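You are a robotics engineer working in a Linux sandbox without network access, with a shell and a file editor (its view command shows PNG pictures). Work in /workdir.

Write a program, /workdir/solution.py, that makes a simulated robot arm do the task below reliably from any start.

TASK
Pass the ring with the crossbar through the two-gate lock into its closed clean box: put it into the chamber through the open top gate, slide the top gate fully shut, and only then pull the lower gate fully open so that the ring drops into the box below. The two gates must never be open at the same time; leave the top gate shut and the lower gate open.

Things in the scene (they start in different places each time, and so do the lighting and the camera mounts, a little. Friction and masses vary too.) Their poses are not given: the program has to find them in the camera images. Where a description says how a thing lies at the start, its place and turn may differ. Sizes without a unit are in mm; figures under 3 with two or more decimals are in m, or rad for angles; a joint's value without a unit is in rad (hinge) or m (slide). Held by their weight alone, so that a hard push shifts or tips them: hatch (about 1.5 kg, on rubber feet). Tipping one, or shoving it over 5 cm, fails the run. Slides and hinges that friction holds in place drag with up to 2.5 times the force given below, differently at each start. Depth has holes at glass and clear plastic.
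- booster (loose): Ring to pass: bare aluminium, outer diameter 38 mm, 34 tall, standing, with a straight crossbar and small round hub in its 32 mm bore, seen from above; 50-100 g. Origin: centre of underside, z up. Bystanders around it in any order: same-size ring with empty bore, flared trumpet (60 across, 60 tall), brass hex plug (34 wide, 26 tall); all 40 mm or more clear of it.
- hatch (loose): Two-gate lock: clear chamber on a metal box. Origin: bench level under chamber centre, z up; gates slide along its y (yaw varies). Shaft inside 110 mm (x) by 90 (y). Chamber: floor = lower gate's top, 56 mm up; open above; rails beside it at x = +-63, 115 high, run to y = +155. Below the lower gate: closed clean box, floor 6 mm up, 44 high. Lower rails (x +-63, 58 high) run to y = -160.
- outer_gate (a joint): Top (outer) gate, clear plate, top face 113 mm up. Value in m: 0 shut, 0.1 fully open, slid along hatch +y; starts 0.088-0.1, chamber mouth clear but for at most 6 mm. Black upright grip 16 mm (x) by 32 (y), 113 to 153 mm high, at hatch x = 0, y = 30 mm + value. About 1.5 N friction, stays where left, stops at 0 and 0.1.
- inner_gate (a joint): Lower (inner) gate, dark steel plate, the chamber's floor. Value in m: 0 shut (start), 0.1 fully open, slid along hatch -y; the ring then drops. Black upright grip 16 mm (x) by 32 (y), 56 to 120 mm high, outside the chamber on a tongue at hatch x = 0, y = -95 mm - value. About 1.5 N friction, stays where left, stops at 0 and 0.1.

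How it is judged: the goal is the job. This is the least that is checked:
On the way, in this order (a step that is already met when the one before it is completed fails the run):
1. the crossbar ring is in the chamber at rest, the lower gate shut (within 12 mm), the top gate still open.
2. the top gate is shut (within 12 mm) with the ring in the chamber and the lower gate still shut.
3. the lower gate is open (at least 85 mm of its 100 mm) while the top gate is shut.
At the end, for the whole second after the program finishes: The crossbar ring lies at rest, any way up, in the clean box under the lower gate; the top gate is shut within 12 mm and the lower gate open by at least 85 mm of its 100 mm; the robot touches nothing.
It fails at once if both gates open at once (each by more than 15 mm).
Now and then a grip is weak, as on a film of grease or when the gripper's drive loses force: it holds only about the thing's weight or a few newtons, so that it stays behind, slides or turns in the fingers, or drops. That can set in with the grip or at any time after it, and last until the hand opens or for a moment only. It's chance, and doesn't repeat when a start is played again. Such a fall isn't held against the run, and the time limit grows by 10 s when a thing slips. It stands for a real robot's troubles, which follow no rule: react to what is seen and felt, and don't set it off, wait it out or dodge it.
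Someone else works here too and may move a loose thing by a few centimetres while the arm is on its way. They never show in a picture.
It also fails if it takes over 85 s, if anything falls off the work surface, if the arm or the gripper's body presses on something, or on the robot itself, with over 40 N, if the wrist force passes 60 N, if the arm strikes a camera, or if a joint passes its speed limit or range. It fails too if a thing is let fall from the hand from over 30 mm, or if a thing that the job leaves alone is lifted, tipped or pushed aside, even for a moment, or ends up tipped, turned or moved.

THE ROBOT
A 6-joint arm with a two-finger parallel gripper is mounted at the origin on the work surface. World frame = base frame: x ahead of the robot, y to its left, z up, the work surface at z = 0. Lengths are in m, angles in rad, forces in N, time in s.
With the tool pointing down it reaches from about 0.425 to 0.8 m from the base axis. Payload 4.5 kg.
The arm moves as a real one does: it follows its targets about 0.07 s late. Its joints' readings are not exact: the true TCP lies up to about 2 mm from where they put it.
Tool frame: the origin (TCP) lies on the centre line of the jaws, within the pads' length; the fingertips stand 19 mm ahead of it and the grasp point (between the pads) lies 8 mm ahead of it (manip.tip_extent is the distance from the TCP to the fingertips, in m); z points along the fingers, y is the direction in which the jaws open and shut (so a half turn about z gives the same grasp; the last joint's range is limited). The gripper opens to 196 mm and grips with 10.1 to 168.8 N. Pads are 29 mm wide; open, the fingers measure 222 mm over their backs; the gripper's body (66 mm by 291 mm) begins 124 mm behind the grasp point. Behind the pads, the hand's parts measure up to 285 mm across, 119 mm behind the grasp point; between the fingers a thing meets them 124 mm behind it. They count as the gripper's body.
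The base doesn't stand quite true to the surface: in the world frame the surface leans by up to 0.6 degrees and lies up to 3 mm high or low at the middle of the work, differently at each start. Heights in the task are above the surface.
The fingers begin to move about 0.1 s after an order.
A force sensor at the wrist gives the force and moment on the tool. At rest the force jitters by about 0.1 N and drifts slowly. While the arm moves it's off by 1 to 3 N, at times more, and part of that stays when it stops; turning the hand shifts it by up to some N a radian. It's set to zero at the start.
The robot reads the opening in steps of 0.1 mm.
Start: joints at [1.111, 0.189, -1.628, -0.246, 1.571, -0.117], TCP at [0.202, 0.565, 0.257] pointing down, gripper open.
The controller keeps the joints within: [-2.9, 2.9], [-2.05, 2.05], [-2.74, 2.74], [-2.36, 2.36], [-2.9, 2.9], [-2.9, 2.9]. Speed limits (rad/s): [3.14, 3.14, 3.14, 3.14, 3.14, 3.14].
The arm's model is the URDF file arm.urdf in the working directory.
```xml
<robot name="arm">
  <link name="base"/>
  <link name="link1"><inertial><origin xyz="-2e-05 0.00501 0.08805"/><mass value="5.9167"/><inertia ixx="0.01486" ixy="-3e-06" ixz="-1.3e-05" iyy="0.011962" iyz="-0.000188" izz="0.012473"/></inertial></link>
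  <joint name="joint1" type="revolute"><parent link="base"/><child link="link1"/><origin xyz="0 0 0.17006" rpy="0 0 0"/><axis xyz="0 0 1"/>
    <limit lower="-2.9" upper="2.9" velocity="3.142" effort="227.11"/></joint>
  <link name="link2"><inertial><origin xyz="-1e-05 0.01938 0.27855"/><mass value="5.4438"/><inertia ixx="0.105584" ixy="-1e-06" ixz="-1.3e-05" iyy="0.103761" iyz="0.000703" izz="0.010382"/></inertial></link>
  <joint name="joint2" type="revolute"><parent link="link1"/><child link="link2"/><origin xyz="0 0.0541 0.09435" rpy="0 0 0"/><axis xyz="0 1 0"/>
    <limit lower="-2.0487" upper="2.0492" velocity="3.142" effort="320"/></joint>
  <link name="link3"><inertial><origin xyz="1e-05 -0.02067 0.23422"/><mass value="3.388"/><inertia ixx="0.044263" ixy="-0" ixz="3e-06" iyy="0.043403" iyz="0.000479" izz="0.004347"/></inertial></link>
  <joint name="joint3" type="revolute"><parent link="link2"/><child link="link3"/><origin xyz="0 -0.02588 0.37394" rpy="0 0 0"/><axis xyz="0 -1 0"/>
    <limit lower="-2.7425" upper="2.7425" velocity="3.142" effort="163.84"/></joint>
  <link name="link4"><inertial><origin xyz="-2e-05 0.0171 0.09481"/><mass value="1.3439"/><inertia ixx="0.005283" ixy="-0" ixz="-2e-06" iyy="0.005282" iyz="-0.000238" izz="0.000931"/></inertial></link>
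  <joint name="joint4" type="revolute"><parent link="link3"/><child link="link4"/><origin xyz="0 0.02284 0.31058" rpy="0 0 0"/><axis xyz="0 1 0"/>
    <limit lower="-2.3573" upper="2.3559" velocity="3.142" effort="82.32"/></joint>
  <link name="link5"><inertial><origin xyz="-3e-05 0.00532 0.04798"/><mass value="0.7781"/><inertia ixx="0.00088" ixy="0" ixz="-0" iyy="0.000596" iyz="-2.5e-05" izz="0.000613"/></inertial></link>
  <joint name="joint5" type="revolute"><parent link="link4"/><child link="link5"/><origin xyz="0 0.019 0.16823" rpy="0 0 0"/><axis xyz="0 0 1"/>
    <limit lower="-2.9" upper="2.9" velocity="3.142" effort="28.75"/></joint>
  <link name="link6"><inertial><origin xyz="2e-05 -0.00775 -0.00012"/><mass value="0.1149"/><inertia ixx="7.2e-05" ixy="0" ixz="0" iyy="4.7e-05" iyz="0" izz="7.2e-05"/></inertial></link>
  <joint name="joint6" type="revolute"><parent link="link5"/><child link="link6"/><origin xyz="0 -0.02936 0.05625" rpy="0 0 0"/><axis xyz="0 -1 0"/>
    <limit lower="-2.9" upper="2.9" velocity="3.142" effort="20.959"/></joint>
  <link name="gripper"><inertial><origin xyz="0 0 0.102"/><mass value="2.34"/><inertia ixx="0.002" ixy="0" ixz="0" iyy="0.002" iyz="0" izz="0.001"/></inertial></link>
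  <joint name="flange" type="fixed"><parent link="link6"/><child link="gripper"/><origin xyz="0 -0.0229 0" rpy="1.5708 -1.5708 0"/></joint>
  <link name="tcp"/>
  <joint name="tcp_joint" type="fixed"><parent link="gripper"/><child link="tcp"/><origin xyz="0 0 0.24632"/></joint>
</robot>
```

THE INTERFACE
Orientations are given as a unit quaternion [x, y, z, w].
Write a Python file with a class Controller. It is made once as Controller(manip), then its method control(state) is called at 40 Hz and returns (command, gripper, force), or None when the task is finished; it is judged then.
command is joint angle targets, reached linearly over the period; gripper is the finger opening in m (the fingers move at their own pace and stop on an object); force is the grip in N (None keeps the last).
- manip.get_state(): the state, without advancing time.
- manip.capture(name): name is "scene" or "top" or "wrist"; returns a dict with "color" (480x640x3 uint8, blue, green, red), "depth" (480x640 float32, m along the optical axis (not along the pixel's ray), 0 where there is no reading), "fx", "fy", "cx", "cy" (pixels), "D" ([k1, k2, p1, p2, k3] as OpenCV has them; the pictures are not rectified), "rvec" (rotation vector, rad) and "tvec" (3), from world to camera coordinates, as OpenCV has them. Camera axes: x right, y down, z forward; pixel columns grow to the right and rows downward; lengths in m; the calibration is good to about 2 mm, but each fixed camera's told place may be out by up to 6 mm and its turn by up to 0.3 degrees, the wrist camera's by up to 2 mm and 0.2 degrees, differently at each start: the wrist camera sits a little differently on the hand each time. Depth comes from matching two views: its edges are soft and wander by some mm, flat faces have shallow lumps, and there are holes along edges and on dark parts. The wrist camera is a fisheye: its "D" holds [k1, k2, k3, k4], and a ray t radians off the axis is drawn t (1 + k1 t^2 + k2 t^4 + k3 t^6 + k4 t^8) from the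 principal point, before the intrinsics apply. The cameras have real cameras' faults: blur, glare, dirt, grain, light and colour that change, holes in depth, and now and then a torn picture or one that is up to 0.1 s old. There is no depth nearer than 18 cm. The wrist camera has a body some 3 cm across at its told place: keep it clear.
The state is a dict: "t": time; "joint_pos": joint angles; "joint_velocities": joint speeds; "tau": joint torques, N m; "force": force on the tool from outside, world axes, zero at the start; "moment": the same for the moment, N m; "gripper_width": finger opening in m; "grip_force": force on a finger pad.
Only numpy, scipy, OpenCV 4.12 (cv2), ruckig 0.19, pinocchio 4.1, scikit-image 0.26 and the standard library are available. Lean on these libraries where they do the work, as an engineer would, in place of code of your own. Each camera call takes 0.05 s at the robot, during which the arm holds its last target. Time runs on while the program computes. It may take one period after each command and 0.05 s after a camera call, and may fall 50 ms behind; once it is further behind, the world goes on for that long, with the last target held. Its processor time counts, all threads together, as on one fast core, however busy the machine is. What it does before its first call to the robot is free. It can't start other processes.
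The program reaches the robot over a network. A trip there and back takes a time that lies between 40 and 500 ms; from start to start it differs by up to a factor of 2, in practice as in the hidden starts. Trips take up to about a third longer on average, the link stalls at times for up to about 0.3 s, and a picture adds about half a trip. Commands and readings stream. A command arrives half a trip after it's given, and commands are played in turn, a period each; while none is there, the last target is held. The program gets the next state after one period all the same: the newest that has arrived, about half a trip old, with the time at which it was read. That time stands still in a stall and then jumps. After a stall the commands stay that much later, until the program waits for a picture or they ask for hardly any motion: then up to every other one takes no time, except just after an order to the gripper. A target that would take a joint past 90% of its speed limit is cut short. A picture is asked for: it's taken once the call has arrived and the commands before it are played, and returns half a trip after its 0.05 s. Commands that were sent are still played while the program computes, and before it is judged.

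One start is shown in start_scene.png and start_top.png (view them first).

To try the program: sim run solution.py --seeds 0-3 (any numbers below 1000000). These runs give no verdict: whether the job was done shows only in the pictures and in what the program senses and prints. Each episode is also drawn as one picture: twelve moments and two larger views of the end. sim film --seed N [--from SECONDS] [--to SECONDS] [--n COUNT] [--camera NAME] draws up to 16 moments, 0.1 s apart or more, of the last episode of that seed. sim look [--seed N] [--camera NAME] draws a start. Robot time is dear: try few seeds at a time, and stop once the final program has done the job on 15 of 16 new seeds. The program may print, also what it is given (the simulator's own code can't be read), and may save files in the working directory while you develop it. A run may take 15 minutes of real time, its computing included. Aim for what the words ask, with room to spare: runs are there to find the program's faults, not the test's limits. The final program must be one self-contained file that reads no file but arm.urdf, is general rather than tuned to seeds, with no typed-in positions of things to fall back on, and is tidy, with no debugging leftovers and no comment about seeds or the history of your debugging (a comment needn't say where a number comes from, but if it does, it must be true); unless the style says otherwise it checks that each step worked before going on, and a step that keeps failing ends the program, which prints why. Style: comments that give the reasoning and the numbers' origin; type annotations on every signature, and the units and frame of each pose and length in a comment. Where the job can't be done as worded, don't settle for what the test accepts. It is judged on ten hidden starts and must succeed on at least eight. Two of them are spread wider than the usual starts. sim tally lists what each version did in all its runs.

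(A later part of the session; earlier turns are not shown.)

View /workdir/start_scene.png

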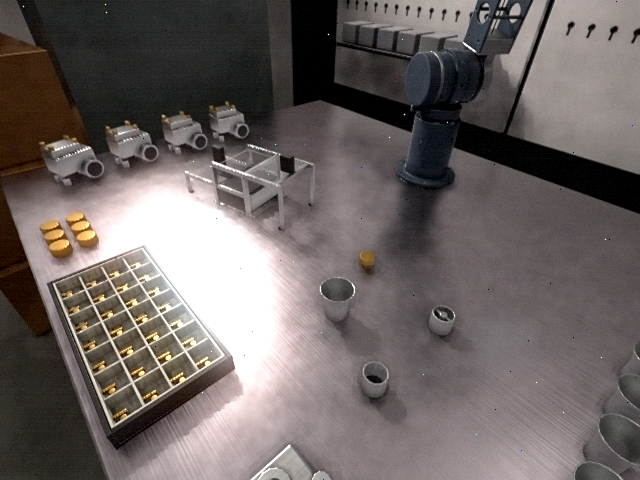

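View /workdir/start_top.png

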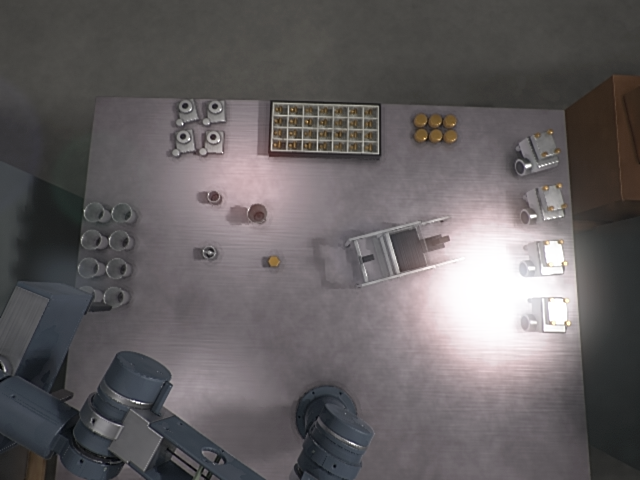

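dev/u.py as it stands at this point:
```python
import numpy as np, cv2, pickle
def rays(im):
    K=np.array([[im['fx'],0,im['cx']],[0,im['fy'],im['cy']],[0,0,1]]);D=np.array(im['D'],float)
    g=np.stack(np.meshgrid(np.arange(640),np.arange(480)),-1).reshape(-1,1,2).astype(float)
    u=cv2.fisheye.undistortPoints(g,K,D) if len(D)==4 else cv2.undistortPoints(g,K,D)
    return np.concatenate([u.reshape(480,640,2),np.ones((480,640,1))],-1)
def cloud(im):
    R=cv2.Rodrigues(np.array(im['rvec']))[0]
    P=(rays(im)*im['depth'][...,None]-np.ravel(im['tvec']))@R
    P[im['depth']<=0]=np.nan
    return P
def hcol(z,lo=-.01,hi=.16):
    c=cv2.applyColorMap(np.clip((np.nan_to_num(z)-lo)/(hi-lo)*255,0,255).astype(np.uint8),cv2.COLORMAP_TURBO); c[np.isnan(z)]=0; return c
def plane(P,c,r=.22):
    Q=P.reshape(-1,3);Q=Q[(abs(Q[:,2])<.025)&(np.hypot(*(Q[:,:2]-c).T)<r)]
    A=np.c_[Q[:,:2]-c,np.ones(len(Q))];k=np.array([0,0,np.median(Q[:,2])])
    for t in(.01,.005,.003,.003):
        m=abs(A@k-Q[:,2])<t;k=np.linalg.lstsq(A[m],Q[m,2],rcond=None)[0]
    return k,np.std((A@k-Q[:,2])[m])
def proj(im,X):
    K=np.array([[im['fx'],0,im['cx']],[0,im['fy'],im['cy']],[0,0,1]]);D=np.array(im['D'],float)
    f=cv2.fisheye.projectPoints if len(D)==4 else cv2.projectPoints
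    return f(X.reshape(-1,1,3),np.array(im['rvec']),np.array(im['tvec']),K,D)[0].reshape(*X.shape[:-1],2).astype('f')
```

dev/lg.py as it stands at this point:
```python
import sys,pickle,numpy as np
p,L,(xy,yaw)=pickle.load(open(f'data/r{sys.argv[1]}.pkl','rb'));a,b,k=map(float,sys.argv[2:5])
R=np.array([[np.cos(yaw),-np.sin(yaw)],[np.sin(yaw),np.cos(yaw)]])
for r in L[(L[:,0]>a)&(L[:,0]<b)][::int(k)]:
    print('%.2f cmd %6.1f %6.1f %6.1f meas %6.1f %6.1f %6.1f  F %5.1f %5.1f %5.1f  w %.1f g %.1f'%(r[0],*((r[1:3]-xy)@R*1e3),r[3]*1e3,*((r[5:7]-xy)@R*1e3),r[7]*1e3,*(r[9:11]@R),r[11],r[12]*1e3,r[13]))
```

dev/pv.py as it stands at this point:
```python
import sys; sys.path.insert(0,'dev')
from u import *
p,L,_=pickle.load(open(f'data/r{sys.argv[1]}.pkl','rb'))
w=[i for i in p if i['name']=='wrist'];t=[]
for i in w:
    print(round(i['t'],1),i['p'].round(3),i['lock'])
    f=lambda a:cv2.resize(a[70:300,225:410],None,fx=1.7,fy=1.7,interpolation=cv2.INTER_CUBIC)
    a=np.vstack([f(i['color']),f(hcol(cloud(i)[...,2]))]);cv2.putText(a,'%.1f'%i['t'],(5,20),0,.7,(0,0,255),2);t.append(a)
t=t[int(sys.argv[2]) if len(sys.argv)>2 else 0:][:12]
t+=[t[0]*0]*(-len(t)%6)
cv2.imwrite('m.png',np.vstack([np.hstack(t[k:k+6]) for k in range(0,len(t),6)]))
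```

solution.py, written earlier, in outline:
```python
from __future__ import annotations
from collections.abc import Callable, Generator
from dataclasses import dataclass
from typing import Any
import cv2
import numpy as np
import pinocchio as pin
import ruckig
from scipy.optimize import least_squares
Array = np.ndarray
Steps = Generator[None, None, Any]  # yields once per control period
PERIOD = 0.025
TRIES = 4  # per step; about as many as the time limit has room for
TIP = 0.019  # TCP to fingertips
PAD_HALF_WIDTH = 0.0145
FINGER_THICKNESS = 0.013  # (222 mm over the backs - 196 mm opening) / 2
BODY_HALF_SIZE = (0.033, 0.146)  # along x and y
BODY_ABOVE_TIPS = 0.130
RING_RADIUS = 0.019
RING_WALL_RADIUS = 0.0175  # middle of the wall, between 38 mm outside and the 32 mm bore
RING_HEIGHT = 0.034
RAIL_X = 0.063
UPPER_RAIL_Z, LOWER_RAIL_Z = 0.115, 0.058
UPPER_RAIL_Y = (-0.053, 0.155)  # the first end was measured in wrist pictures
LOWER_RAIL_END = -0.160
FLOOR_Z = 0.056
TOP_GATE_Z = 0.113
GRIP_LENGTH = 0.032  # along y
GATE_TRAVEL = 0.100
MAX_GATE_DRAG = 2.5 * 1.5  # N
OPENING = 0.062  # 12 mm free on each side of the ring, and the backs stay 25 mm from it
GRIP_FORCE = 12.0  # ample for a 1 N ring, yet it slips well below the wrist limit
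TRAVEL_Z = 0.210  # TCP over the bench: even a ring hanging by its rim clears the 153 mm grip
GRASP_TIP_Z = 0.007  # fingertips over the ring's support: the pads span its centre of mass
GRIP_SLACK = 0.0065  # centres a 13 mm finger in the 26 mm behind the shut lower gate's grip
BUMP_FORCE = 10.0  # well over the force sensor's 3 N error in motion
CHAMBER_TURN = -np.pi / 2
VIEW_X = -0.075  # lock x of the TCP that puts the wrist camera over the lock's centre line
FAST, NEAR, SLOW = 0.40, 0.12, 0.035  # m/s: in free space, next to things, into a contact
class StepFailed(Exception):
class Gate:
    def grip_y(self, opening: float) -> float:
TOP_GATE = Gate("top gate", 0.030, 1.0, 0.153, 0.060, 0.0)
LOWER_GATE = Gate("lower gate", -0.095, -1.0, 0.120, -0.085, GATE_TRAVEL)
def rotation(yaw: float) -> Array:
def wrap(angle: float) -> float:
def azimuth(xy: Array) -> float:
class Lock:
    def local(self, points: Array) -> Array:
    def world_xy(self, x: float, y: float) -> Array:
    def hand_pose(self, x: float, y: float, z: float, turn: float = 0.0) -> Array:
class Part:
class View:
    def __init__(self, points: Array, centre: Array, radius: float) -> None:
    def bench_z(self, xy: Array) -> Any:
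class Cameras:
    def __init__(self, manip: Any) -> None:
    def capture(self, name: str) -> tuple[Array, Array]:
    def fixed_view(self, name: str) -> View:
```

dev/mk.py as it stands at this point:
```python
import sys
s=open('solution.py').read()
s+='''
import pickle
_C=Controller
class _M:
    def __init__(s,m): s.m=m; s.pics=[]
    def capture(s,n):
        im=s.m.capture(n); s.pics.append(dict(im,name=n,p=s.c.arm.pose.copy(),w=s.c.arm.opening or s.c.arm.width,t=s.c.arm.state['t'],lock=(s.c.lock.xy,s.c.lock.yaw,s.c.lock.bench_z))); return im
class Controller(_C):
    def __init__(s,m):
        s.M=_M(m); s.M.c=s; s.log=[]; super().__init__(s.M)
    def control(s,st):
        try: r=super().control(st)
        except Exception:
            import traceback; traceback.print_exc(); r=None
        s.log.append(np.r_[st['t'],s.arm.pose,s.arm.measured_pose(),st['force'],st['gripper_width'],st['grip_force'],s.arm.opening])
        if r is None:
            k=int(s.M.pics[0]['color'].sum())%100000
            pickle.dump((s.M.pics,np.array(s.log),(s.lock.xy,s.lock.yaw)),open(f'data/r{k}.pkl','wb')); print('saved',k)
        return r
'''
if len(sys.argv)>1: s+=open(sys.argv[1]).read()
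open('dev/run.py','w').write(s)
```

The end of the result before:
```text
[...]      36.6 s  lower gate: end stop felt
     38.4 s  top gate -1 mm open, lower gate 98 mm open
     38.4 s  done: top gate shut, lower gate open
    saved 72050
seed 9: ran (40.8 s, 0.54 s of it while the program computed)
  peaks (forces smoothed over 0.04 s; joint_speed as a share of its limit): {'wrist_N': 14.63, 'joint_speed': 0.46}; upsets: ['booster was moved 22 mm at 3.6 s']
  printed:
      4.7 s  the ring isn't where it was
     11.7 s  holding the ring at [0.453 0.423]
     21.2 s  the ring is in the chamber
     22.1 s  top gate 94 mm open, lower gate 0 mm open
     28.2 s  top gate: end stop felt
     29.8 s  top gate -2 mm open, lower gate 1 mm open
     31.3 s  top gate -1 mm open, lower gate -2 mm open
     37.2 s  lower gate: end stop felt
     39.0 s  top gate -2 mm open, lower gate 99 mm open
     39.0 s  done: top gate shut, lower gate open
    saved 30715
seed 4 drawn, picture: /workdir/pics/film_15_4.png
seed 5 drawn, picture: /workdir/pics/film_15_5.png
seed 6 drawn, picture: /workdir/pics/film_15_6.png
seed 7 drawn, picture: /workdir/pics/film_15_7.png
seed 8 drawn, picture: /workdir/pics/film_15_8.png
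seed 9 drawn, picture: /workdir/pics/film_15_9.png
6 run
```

```bash
cd /workdir; cat > dev/st.py <<'E'
import sys; sys.path[:0]=['dev','.']
from u import *
import solution as S
np.set_printoptions(precision=1,suppress=True,linewidth=170)
class M:
    def capture(s,n): return s.im
tiles=[]
for k in sys.argv[1:]:
    p,L,(xy,yaw)=pickle.load(open(f'data/r{k}.pkl','rb'))
    F=L[:,9:12];d=np.linalg.norm(F[8:]-F[:-8],axis=1);i=d.argmax()+8;R=S.rotation(yaw)
    print('==',k,'peak dF %.1f at %.1f'%(d.max(),L[i,0]),F[i]-F[i-8],'pos',(L[i,5:7]-xy)@R*1e3,round(L[i,7]*1e3),'w',round(L[i,12]*1e3,1),'max push',2*L[L[:,14]>.04][:,13][L[L[:,14]>.04][:,12]>.044].max())
    m=M();c=S.Cameras(m);ys=[]
    for im in p:
        m.im=im
        if im['name']!='wrist': continue
        v=c.wrist_view(im['p'],im['w']);lk=S.Lock(*im['lock'])
        l=S.fit_lock(v,lk) if np.linalg.norm(im['p'][:2]-xy)<.13 else None
        if l is None: print('  parts',[(q.kind,round(q.height*1e3,1)) for q in S.find_parts(v.points)])
        else:
            lo=l.local(v.points);n=[int(np.sum((abs(lo[:,0])<.016)&(abs(lo[:,2]-G.grip_top)<.004)&(abs(lo[:,1]-G.grip_y(.05))<.07)&(abs(lo[:,1]+.048)>.01))) for G in(S.TOP_GATE,S.LOWER_GATE)]
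            ys.append((((l.xy-xy)@R*1e3).round(1).tolist(),n,int(np.sum((abs(lo[:,0])<.048)&(abs(lo[:,1])<.038)&(abs(lo[:,2]-.09)<.008)))))
    print('  ',ys); print('   side',np.array(c.side_errors)*1e3)
    tiles.append(cv2.resize(p[-1]['color'][150:270,200:400],None,fx=2.4,fy=2.4,interpolation=cv2.INTER_CUBIC))
tiles+=[tiles[0]*0]*(-len(tiles)%4)
cv2.imwrite('m.png',np.vstack([np.hstack(tiles[k:k+4]) for k in range(0,len(tiles),4)]))
E
python3 dev/st.py 9610 85319 75537 25946 72050 30715
cat > dev/drop.txt <<'E'

_D=Controller
class Controller(_D):
    n=0;fired=False;held=0
    def control(s,st):
        r=super().control(st)
        if r is None: return r
        a=s.arm
        if not hasattr(s,'mode'): s.mode=int(s.M.pics[0]['color'].sum())%1; s.mode=int(open('dev/mode').read()); open('dev/mode','w').write(str(s.mode+1))
        if a.opening==0 and not s.fired and st['grip_force']>5:
            l=s.lock.local(a.pose[None,:3])[0]
            c=[a.pose[2]>.205 and np.linalg.norm(st['joint_velocities'])>.9 and abs(st['joint_velocities'][0])>.3, abs(l[0])<.05 and l[1]<.165 and a.pose[2]>.2, a.pose[2]>.1, abs(l[1])<.01 and a.pose[2]<.15][s.mode%4]
            if c: s.fired=True; s.n=8; print('DROP mode',s.mode%4,st['t'],l)
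        if s.n>0:
            s.n-=1; return r[0],0.044,r[2]
        return r
E
echo 0 > dev/mode; python3 dev/mk.py dev/drop.txt; for s in 10 11 12 13; do sim run dev/run.py --seeds $s; done
```

View /workdir/m.png

```text
== 9610 peak dF 10.8 at 4.5 [ -0.8   0.7 -10.7] pos [-132.8  365.3] 90 w 62.0 max push 7.100974917411804
  parts [('low', np.float64(26.7)), ('crossbar', np.float64(31.6)), ('hollow', np.float64(29.7))]
  parts [('crossbar', np.float64(33.5)), ('hollow', np.float64(32.4))]
   [([-0.8, -3.3], [0, 238], 0), ([-0.7, 1.0], [298, 153], 191), ([-0.7, 0.2], [313, 155], 192), ([-0.6, 1.1], [330, 158], 0), ([-0.0, -0.1], [288, 221], 0), ([0.0, 0.0], [292, 173], 0)]
   side [-0.2 -0.9 -0.8 -0.4 -0.8  0.5 -0.6]
== 85319 peak dF 13.6 at 13.4 [-2.7  0.7 13.3] pos [-1.7 -5.5] 78 w 36.5 max push 8.435512483119965
  parts [('crossbar', np.float64(32.0)), ('low', np.float64(27.2)), ('hollow', np.float64(30.8))]
  parts [('crossbar', np.float64(33.7)), ('low', np.float64(27.2)), ('hollow', np.float64(32.5))]
   [([-2.2, -2.4], [0, 228], 0), ([-1.2, 0.2], [335, 104], 221), ([-1.3, -0.2], [345, 155], 243), ([-1.2, 0.5], [322, 120], 0), ([0.1, -0.3], [297, 185], 0), ([0.0, 0.0], [272, 132], 0)]
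   side [-0.   0.8 -0.  -0.5  0.6 -1.1  0.6]
== 75537 peak dF 13.2 at 31.6 [ 2.4 -9.8 -8.6] pos [  -0.2 -202. ] 118 w 45.0 max push 7.577377259731293
  parts [('crossbar', np.float64(31.7)), ('hollow', np.float64(31.9)), ('low', np.float64(27.1))]
  parts [('crossbar', np.float64(33.7)), ('hollow', np.float64(34.4)), ('low', np.float64(27.3))]
   [([-0.4, 0.0], [0, 248], 0), ([-1.2, 2.6], [328, 151], 216), ([-1.1, 0.9], [326, 151], 212), ([-1.0, 0.7], [330, 165], 0), ([0.1, -0.2], [297, 254], 0), ([0.0, 0.0], [289, 181], 0)]
   side [ 0.3 -0.9 -0.5  0.2 -0.3 -0.6 -0.6]
== 25946 peak dF 9.1 at 32.3 [ 2.1 -7.2 -5.1] pos [  -0.6 -202.3] 117 w 45.0 max push 5.789426565170288
  parts [('low', np.float64(27.1)), ('crossbar', np.float64(31.3)), ('hollow', np.float64(30.1))]
  parts [('low', np.float64(26.8)), ('crossbar', np.float64(33.4)), ('hollow', np.float64(33.9))]
   [([-0.7, 0.2], [0, 216], 0), ([-0.8, 3.4], [324, 162], 228), ([-0.9, 3.6], [321, 166], 235), ([-0.7, 4.1], [334, 159], 0), ([-0.0, 1.0], [284, 225], 0), ([0.0, 0.0], [278, 156], 0)]
   side [-1.7 -1.2 -1.8 -1.3 -1.5 -2.2 -1.2]
== 72050 peak dF 9.8 at 38.0 [-6.2  7.2  2.4] pos [ -51.1 -120.5] 212 w 62.0 max push 6.670594811439514
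  parts [('hollow', np.float64(30.2)), ('crossbar', np.float64(31.2)), ('low', np.float64(27.3))]
  parts [('hollow', np.float64(32.9)), ('crossbar', np.float64(34.0)), ('low', np.float64(27.1))]
  parts [('hollow', np.float64(30.4)), ('crossbar', np.float64(31.8)), ('low', np.float64(27.4))]
  parts [('hollow', np.float64(32.6)), ('crossbar', np.float64(33.8)), ('low', np.float64(27.0))]
   [([-0.6, 1.2], [0, 231], 0), ([-1.2, 3.4], [327, 138], 202), ([-1.4, 3.7], [330, 142], 214), ([-1.2, 1.8], [313, 143], 0), ([-0.2, 0.6], [286, 212], 0), ([0.0, 0.0], [277, 202], 0)]
   side [-1.6 -0.8 -1.4 -0.9 -1.3 -0.4 -0.3 -1.1 -1.6]
== 30715 peak dF 15.2 at 37.5 [  5.3 -10.1 -10. ] pos [  -1.2 -201.6] 116 w 45.0 max push 10.412678718566895
  parts [('crossbar', np.float64(31.6)), ('hollow', np.float64(30.0)), ('low', np.float64(27.0))]
  parts [('crossbar', np.float64(33.3)), ('hollow', np.float64(31.9)), ('low', np.float64(27.0))]
  parts [('crossbar', np.float64(31.5)), ('hollow', np.float64(30.1)), ('low', np.float64(26.9))]
  parts [('crossbar', np.float64(33.8)), ('hollow', np.float64(31.9)), ('low', np.float64(26.9))]
   [([-1.4, -1.1], [0, 248], 0), ([-0.8, 3.7], [319, 143], 198), ([-0.8, 3.0], [328, 152], 204), ([-1.0, 3.1], [341, 140], 0), ([-0.1, 0.0], [298, 219], 0), ([0.0, 0.0], [290, 196], 0)]
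   side [-0.1  0.6  0.2  0.3  0.4 -0.8 -0.5 -0.1  0.3]
seed 10: ran (56.67 s, 0.98 s of it while the program computed)
  peaks (forces smoothed over 0.04 s; joint_speed as a share of its limit): {'wrist_N': 10.96, 'joint_speed': 0.49}
  printed:
      7.9 s  holding the ring at [0.637 0.175]
      8.6 s  the ring slipped out of the hand
     15.5 s  holding the ring at [0.637 0.175]
    DROP mode 0 17.075 [0.05691104 0.28624406 0.21      ]
     18.0 s  the ring slipped out of the hand
     27.6 s  holding the ring at [0.614 0.038]
     37.4 s  the ring is in the chamber
     38.3 s  top gate 92 mm open, lower gate -1 mm open
     44.1 s  top gate: end stop felt
     45.7 s  top gate -2 mm open, lower gate 0 mm open
     47.2 s  top gate -2 mm open, lower gate -1 mm open
     53.1 s  lower gate: end stop felt
     54.9 s  top gate -1 mm open, lower gate 98 mm open
     54.9 s  done: top gate shut, lower gate open
    saved 95209
seed 10 drawn, picture: /workdir/pics/film_16_10.png
1 run
seed 11: ran (32.21 s, 0.6 s of it while the program computed)
  peaks (forces smoothed over 0.04 s; joint_speed as a share of its limit): {'wrist_N': 10.2, 'joint_speed': 0.46}
  printed:
      7.0 s  holding the ring at [0.537 0.415]
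    DROP mode 1 9.3 [-0.02519865  0.15684963  0.21      ]
     10.6 s  the ring slipped out of the hand
     13.1 s  the ring is in the chamber
     14.0 s  top gate 88 mm open, lower gate -1 mm open
     19.6 s  top gate: end stop felt
     21.2 s  top gate -2 mm open, lower gate -1 mm open
     22.7 s  top gate -1 mm open, lower gate -1 mm open
     28.5 s  lower gate: end stop felt
     30.4 s  top gate -2 mm open, lower gate 98 mm open
     30.4 s  done: top gate shut, lower gate open
    saved 12916
seed 11 drawn, picture: /workdir/pics/film_17_11.png
1 run
seed 12: ran (43.63 s, 0.73 s of it while the program computed)
  peaks (forces smoothed over 0.04 s; joint_speed as a share of its limit): {'wrist_N': 8.62, 'joint_speed': 0.55}
  printed:
      7.3 s  holding the ring at [0.547 0.235]
    DROP mode 2 7.7167 [-0.04884049  0.31910737  0.10378873]
      8.3 s  the ring slipped out of the hand
     14.8 s  holding the ring at [0.541 0.173]
     24.9 s  the ring is in the chamber
     25.6 s  top gate 90 mm open, lower gate -0 mm open
     31.3 s  top gate: end stop felt
     32.9 s  top gate -0 mm open, lower gate -0 mm open
     34.3 s  top gate 0 mm open, lower gate -2 mm open
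     40.1 s  lower gate: end stop felt
     41.9 s  top gate -2 mm open, lower gate 99 mm open
     41.9 s  done: top gate shut, lower gate open
    saved 76144
seed 12 drawn, picture: /workdir/pics/film_18_12.png
1 run
seed 13: ran (11.62 s, 0.48 s of it while the program computed)
  peaks (forces smoothed over 0.04 s; joint_speed as a share of its limit): {'wrist_N': 4.56, 'joint_speed': 0.32}; upsets: ['booster was moved 32 mm at 2.4 s']
  printed:
      9.3 s  giving up: the crossbar ring isn't to be seen anywhere
    saved 21944
seed 13 drawn, picture: /workdir/pics/film_19_13.png
1 run
```

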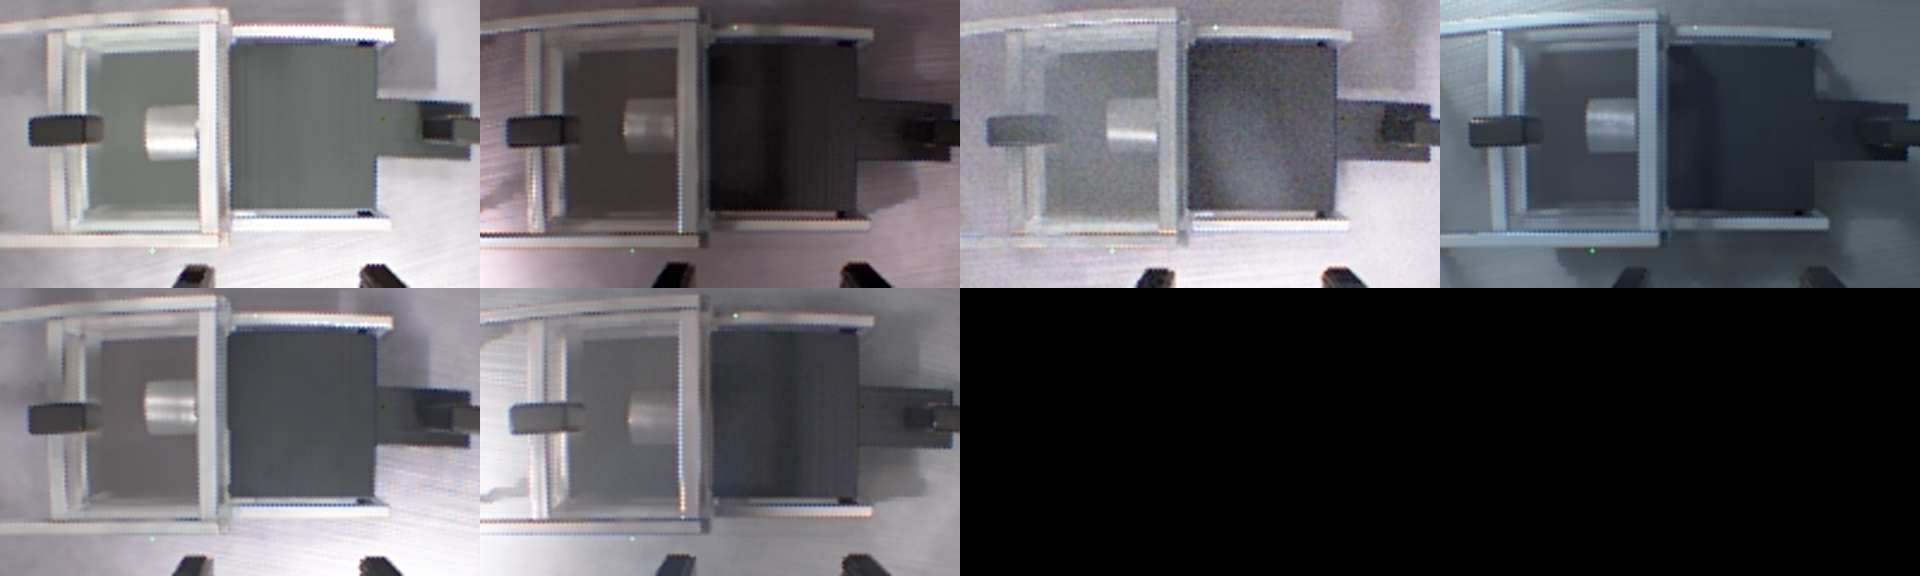

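```bash
cd /workdir; python3 dev/st.py 21944 95209 76144 2>&1 | cut -c1-200; python3 dev/lg.py 95209 7.4 9 3; python3 dev/pv.py 95209; cp m.png m2.png;  python3 dev/pv.py 21944; python3 -c "
import cv2,numpy as np
a=cv2.imread('m.png');b=cv2.imread('m2.png');cv2.imwrite('m.png',np.vstack([a,b[:b.shape[0]//2]]))"
```

View /workdir/m.png

```text
== 21944 peak dF 8.0 at 2.0 [ 5.6 -3.9 -4.1] pos [-292.3  342.3] 236 w 62.3 max push 0.0
  parts [('hollow', np.float64(31.7)), ('low', np.float64(27.5))]
  parts [('hollow', np.float64(29.4)), ('low', np.float64(27.5))]
  parts [('hollow', np.float64(31.8)), ('low', np.float64(27.2))]
  parts [('hollow', np.float64(29.3)), ('low', np.float64(27.4))]
  parts [('hollow', np.float64(31.9)), ('low', np.float64(27.3))]
   []
   side [0.3 1.  0.4 0.2 0.7]
== 95209 peak dF 12.0 at 53.2 [ 1.9 -9.  -7.7] pos [  -0.6 -201.9] 116 w 45.0 max push 7.91873574256897
  parts [('hollow', np.float64(32.5)), ('crossbar', np.float64(31.7))]
  parts [('hollow', np.float64(34.2)), ('crossbar', np.float64(33.7)), ('low', np.float64(23.6))]
  parts [('hollow', np.float64(32.7)), ('crossbar', np.float64(31.6))]
  parts [('hollow', np.float64(33.9)), ('crossbar', np.float64(33.9))]
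  parts [('low', np.float64(27.6)), ('lying', np.float64(37.4)), ('hollow', np.float64(32.0))]
  parts [('low', np.float64(26.9)), ('lying', np.float64(37.4)), ('hollow', np.float64(33.8))]
   [([-0.8, 2.6], [327, 159], 0), ([-0.9, 2.6], [330, 157], 0), ([0.2, 0.6], [0, 251], 0), ([-0.9, 3.3], [319, 172], 491), ([-0.8, 2.0], [326, 156], 487), ([-0.8, 2.6], [334, 168], 0), ([-0.0, 0.5], [
   side [-2.5 -2.2 -2.1 -1.6 -3.5 -1.9 -2.5 -2.4 -3.8 -2.6 -2.2 -2.2 -2.5]
== 76144 peak dF 10.4 at 21.8 [-3.5  2.2  9.5] pos [-1.4 -4.8] 87 w 36.5 max push 6.757402718067169
  parts [('hollow', np.float64(31.9)), ('crossbar', np.float64(31.9)), ('low', np.float64(27.1)), ('hollow', np.float64(34.9))]
  parts [('crossbar', np.float64(33.8)), ('low', np.float64(27.2)), ('low', np.float64(19.9))]
  parts [('hollow', np.float64(31.7)), ('lying', np.float64(37.2)), ('low', np.float64(27.1)), ('crossbar', np.float64(35.1))]
  parts [('hollow', np.float64(34.0)), ('lying', np.float64(37.6)), ('low', np.float64(27.2))]
   [([-1.3, -1.9], [0, 190], 0), ([-1.3, -0.1], [265, 174], 501), ([-1.5, 1.4], [276, 173], 499), ([-1.3, 0.5], [337, 162], 0), ([-0.1, -1.0], [218, 170], 0), ([0.0, 0.0], [210, 183], 0)]
   side [-0.7 -1.  -2.4 -0.2 -1.7 -0.4 -0.7 -0.2 -0.7]
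7.41 cmd   68.0  397.0   27.5 meas   67.4  396.8   26.9  F   0.1   0.8  -0.7  w 62.0 g 0.0
7.49 cmd   68.0  397.0   27.5 meas   67.7  397.0   27.1  F   0.5   1.0   0.5  w 62.0 g 0.0
7.56 cmd   68.0  397.0   27.5 meas   67.7  397.0   27.1  F   0.4   0.7   0.3  w 61.7 g 0.0
7.62 cmd   68.0  397.0   27.5 meas   67.7  397.0   27.1  F   0.4   0.8   0.4  w 54.5 g 0.0
7.71 cmd   68.0  397.0   27.5 meas   67.7  396.9   27.1  F   0.0   3.5   0.9  w 36.7 g 18.1
7.78 cmd   68.0  397.0   27.5 meas   67.7  396.9   27.1  F   0.5   0.9   0.4  w 36.7 g 12.0
7.87 cmd   68.0  397.0   27.6 meas   67.7  396.9   27.1  F   0.6   0.6   0.2  w 36.7 g 12.0
7.92 cmd   68.0  397.0   28.9 meas   67.7  396.9   27.1  F   0.3   0.7   0.4  w 36.4 g 6.9
8.02 cmd   68.0  397.0   34.5 meas   67.7  396.9   27.1  F   0.5   1.0   0.3  w 36.4 g 2.6
8.09 cmd   68.0  397.0   45.8 meas   67.7  396.9   27.1  F   0.4   1.0   0.3  w 36.4 g 2.6
8.15 cmd   68.0  397.0   62.6 meas   67.8  396.9   27.2  F   0.4   1.5  -0.7  w 36.4 g 2.6
8.24 cmd   68.0  397.0   85.1 meas   67.4  396.7   29.8  F  -0.5   1.3  -1.6  w 36.4 g 2.6
8.30 cmd   68.0  397.0  111.7 meas   67.2  396.7   35.1  F   0.3   0.9  -1.5  w 36.4 g 2.6
8.38 cmd   68.0  397.0  139.1 meas   67.2  396.7   48.8  F   0.0   1.5  -3.0  w 36.4 g 2.5
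8.47 cmd   68.0  397.0  163.0 meas   67.4  396.7   69.4  F   1.1   0.6  -1.8  w 14.3 g 0.0
8.54 cmd   68.0  397.0  172.6 meas   67.6  396.8   93.6  F   0.5   0.0  -3.2  w 3.0 g 0.0
8.60 cmd   68.0  397.0  172.9 meas   67.9  397.0  114.9  F  -0.8   0.2   2.1  w 0.9 g 0.0
8.69 cmd   68.0  397.0  172.9 meas   68.7  397.3  148.2  F  -0.8   1.1   5.3  w 0.4 g 0.0
8.76 cmd   68.0  397.0  172.9 meas   69.3  397.5  166.1  F  -0.2   0.1   3.3  w 0.4 g 0.0
8.83 cmd   68.0  397.0  172.9 meas   69.7  397.6  174.9  F   0.4   1.1   3.3  w 0.4 g 0.0
8.90 cmd   68.0  397.0  172.9 meas   68.9  397.3  174.8  F  -0.2   0.7  -1.7  w 0.4 g 0.0
8.98 cmd   68.0  397.0  172.9 meas   68.5  397.2  174.5  F   0.6   0.5   0.3  w 9.4 g 0.0
3.2 [0.56  0.157 0.21  0.273] (array([ 0.484, -0.208]), np.float64(-0.17453292519943295), 0.0)
5.5 [ 0.602  0.184  0.074 -0.255] (array([ 0.484, -0.208]), np.float64(-0.17453292519943295), 0.0)
10.9 [0.56  0.153 0.21  0.268] (array([ 0.484, -0.208]), np.float64(-0.17453292519943295), 0.0)
13.3 [ 0.602  0.185  0.073 -0.253] (array([ 0.484, -0.208]), np.float64(-0.17453292519943295), 0.0)
20.4 [ 0.421 -0.136  0.21  -0.175] (array([ 0.484, -0.208]), np.float64(-0.17453292519943295), 0.0)
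21.5 [ 0.429 -0.112  0.21  -0.256] (array([ 0.48607777, -0.19636924]), np.float64(-0.21249118250456836), np.float64(0.0014240738418424144))
23.0 [0.535 0.032 0.21  0.06 ] (array([ 0.48607777, -0.19636924]), np.float64(-0.21249118250456836), np.float64(0.0014240738418424144))
25.3 [0.584 0.022 0.079 0.526] (array([ 0.48607777, -0.19636924]), np.float64(-0.21249118250456836), np.float64(0.0014240738418424144))
30.9 [ 0.495 -0.157  0.211 -1.783] (array([ 0.48607777, -0.19636924]), np.float64(-0.21249118250456836), np.float64(0.0014240738418424144))
37.4 [ 0.426 -0.124  0.211 -0.211] (array([ 0.48670827, -0.1985106 ]), np.float64(-0.21081802415977133), np.float64(0.00127292725543536))
38.3 [ 0.426 -0.121  0.211 -0.213] (array([ 0.48616381, -0.19567389]), np.float64(-0.21261412314171896), np.float64(0.0013045346499103699))
45.7 [ 0.425 -0.122  0.211 -0.212] (array([ 0.48599485, -0.19688435]), np.float64(-0.21188465708275195), np.float64(0.0012687826560015105))
47.2 [ 0.395 -0.264  0.211 -0.213] (array([ 0.48615968, -0.19636055]), np.float64(-0.2128652501547965), np.float64(0.0013851660141805462))
54.9 [ 0.395 -0.266  0.212 -0.214] (array([ 0.48644188, -0.19856421]), np.float64(-0.2143888589264798), np.float64(0.002494744751290737))
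2.9 [0.509 0.099 0.21  0.191] (array([ 0.568, -0.032]), np.float64(-0.17453292519943295), 0.0)
4.4 [0.394 0.246 0.21  0.559] (array([ 0.568, -0.032]), np.float64(-0.17453292519943295), 0.0)
5.8 [0.517 0.154 0.21  0.289] (array([ 0.568, -0.032]), np.float64(-0.17453292519943295), 0.0)
7.8 [0.394 0.246 0.21  0.559] (array([ 0.568, -0.032]), np.float64(-0.17453292519943295), 0.0)
9.3 [0.518 0.154 0.21  0.288] (array([ 0.568, -0.032]), np.float64(-0.17453292519943295), 0.0)
```

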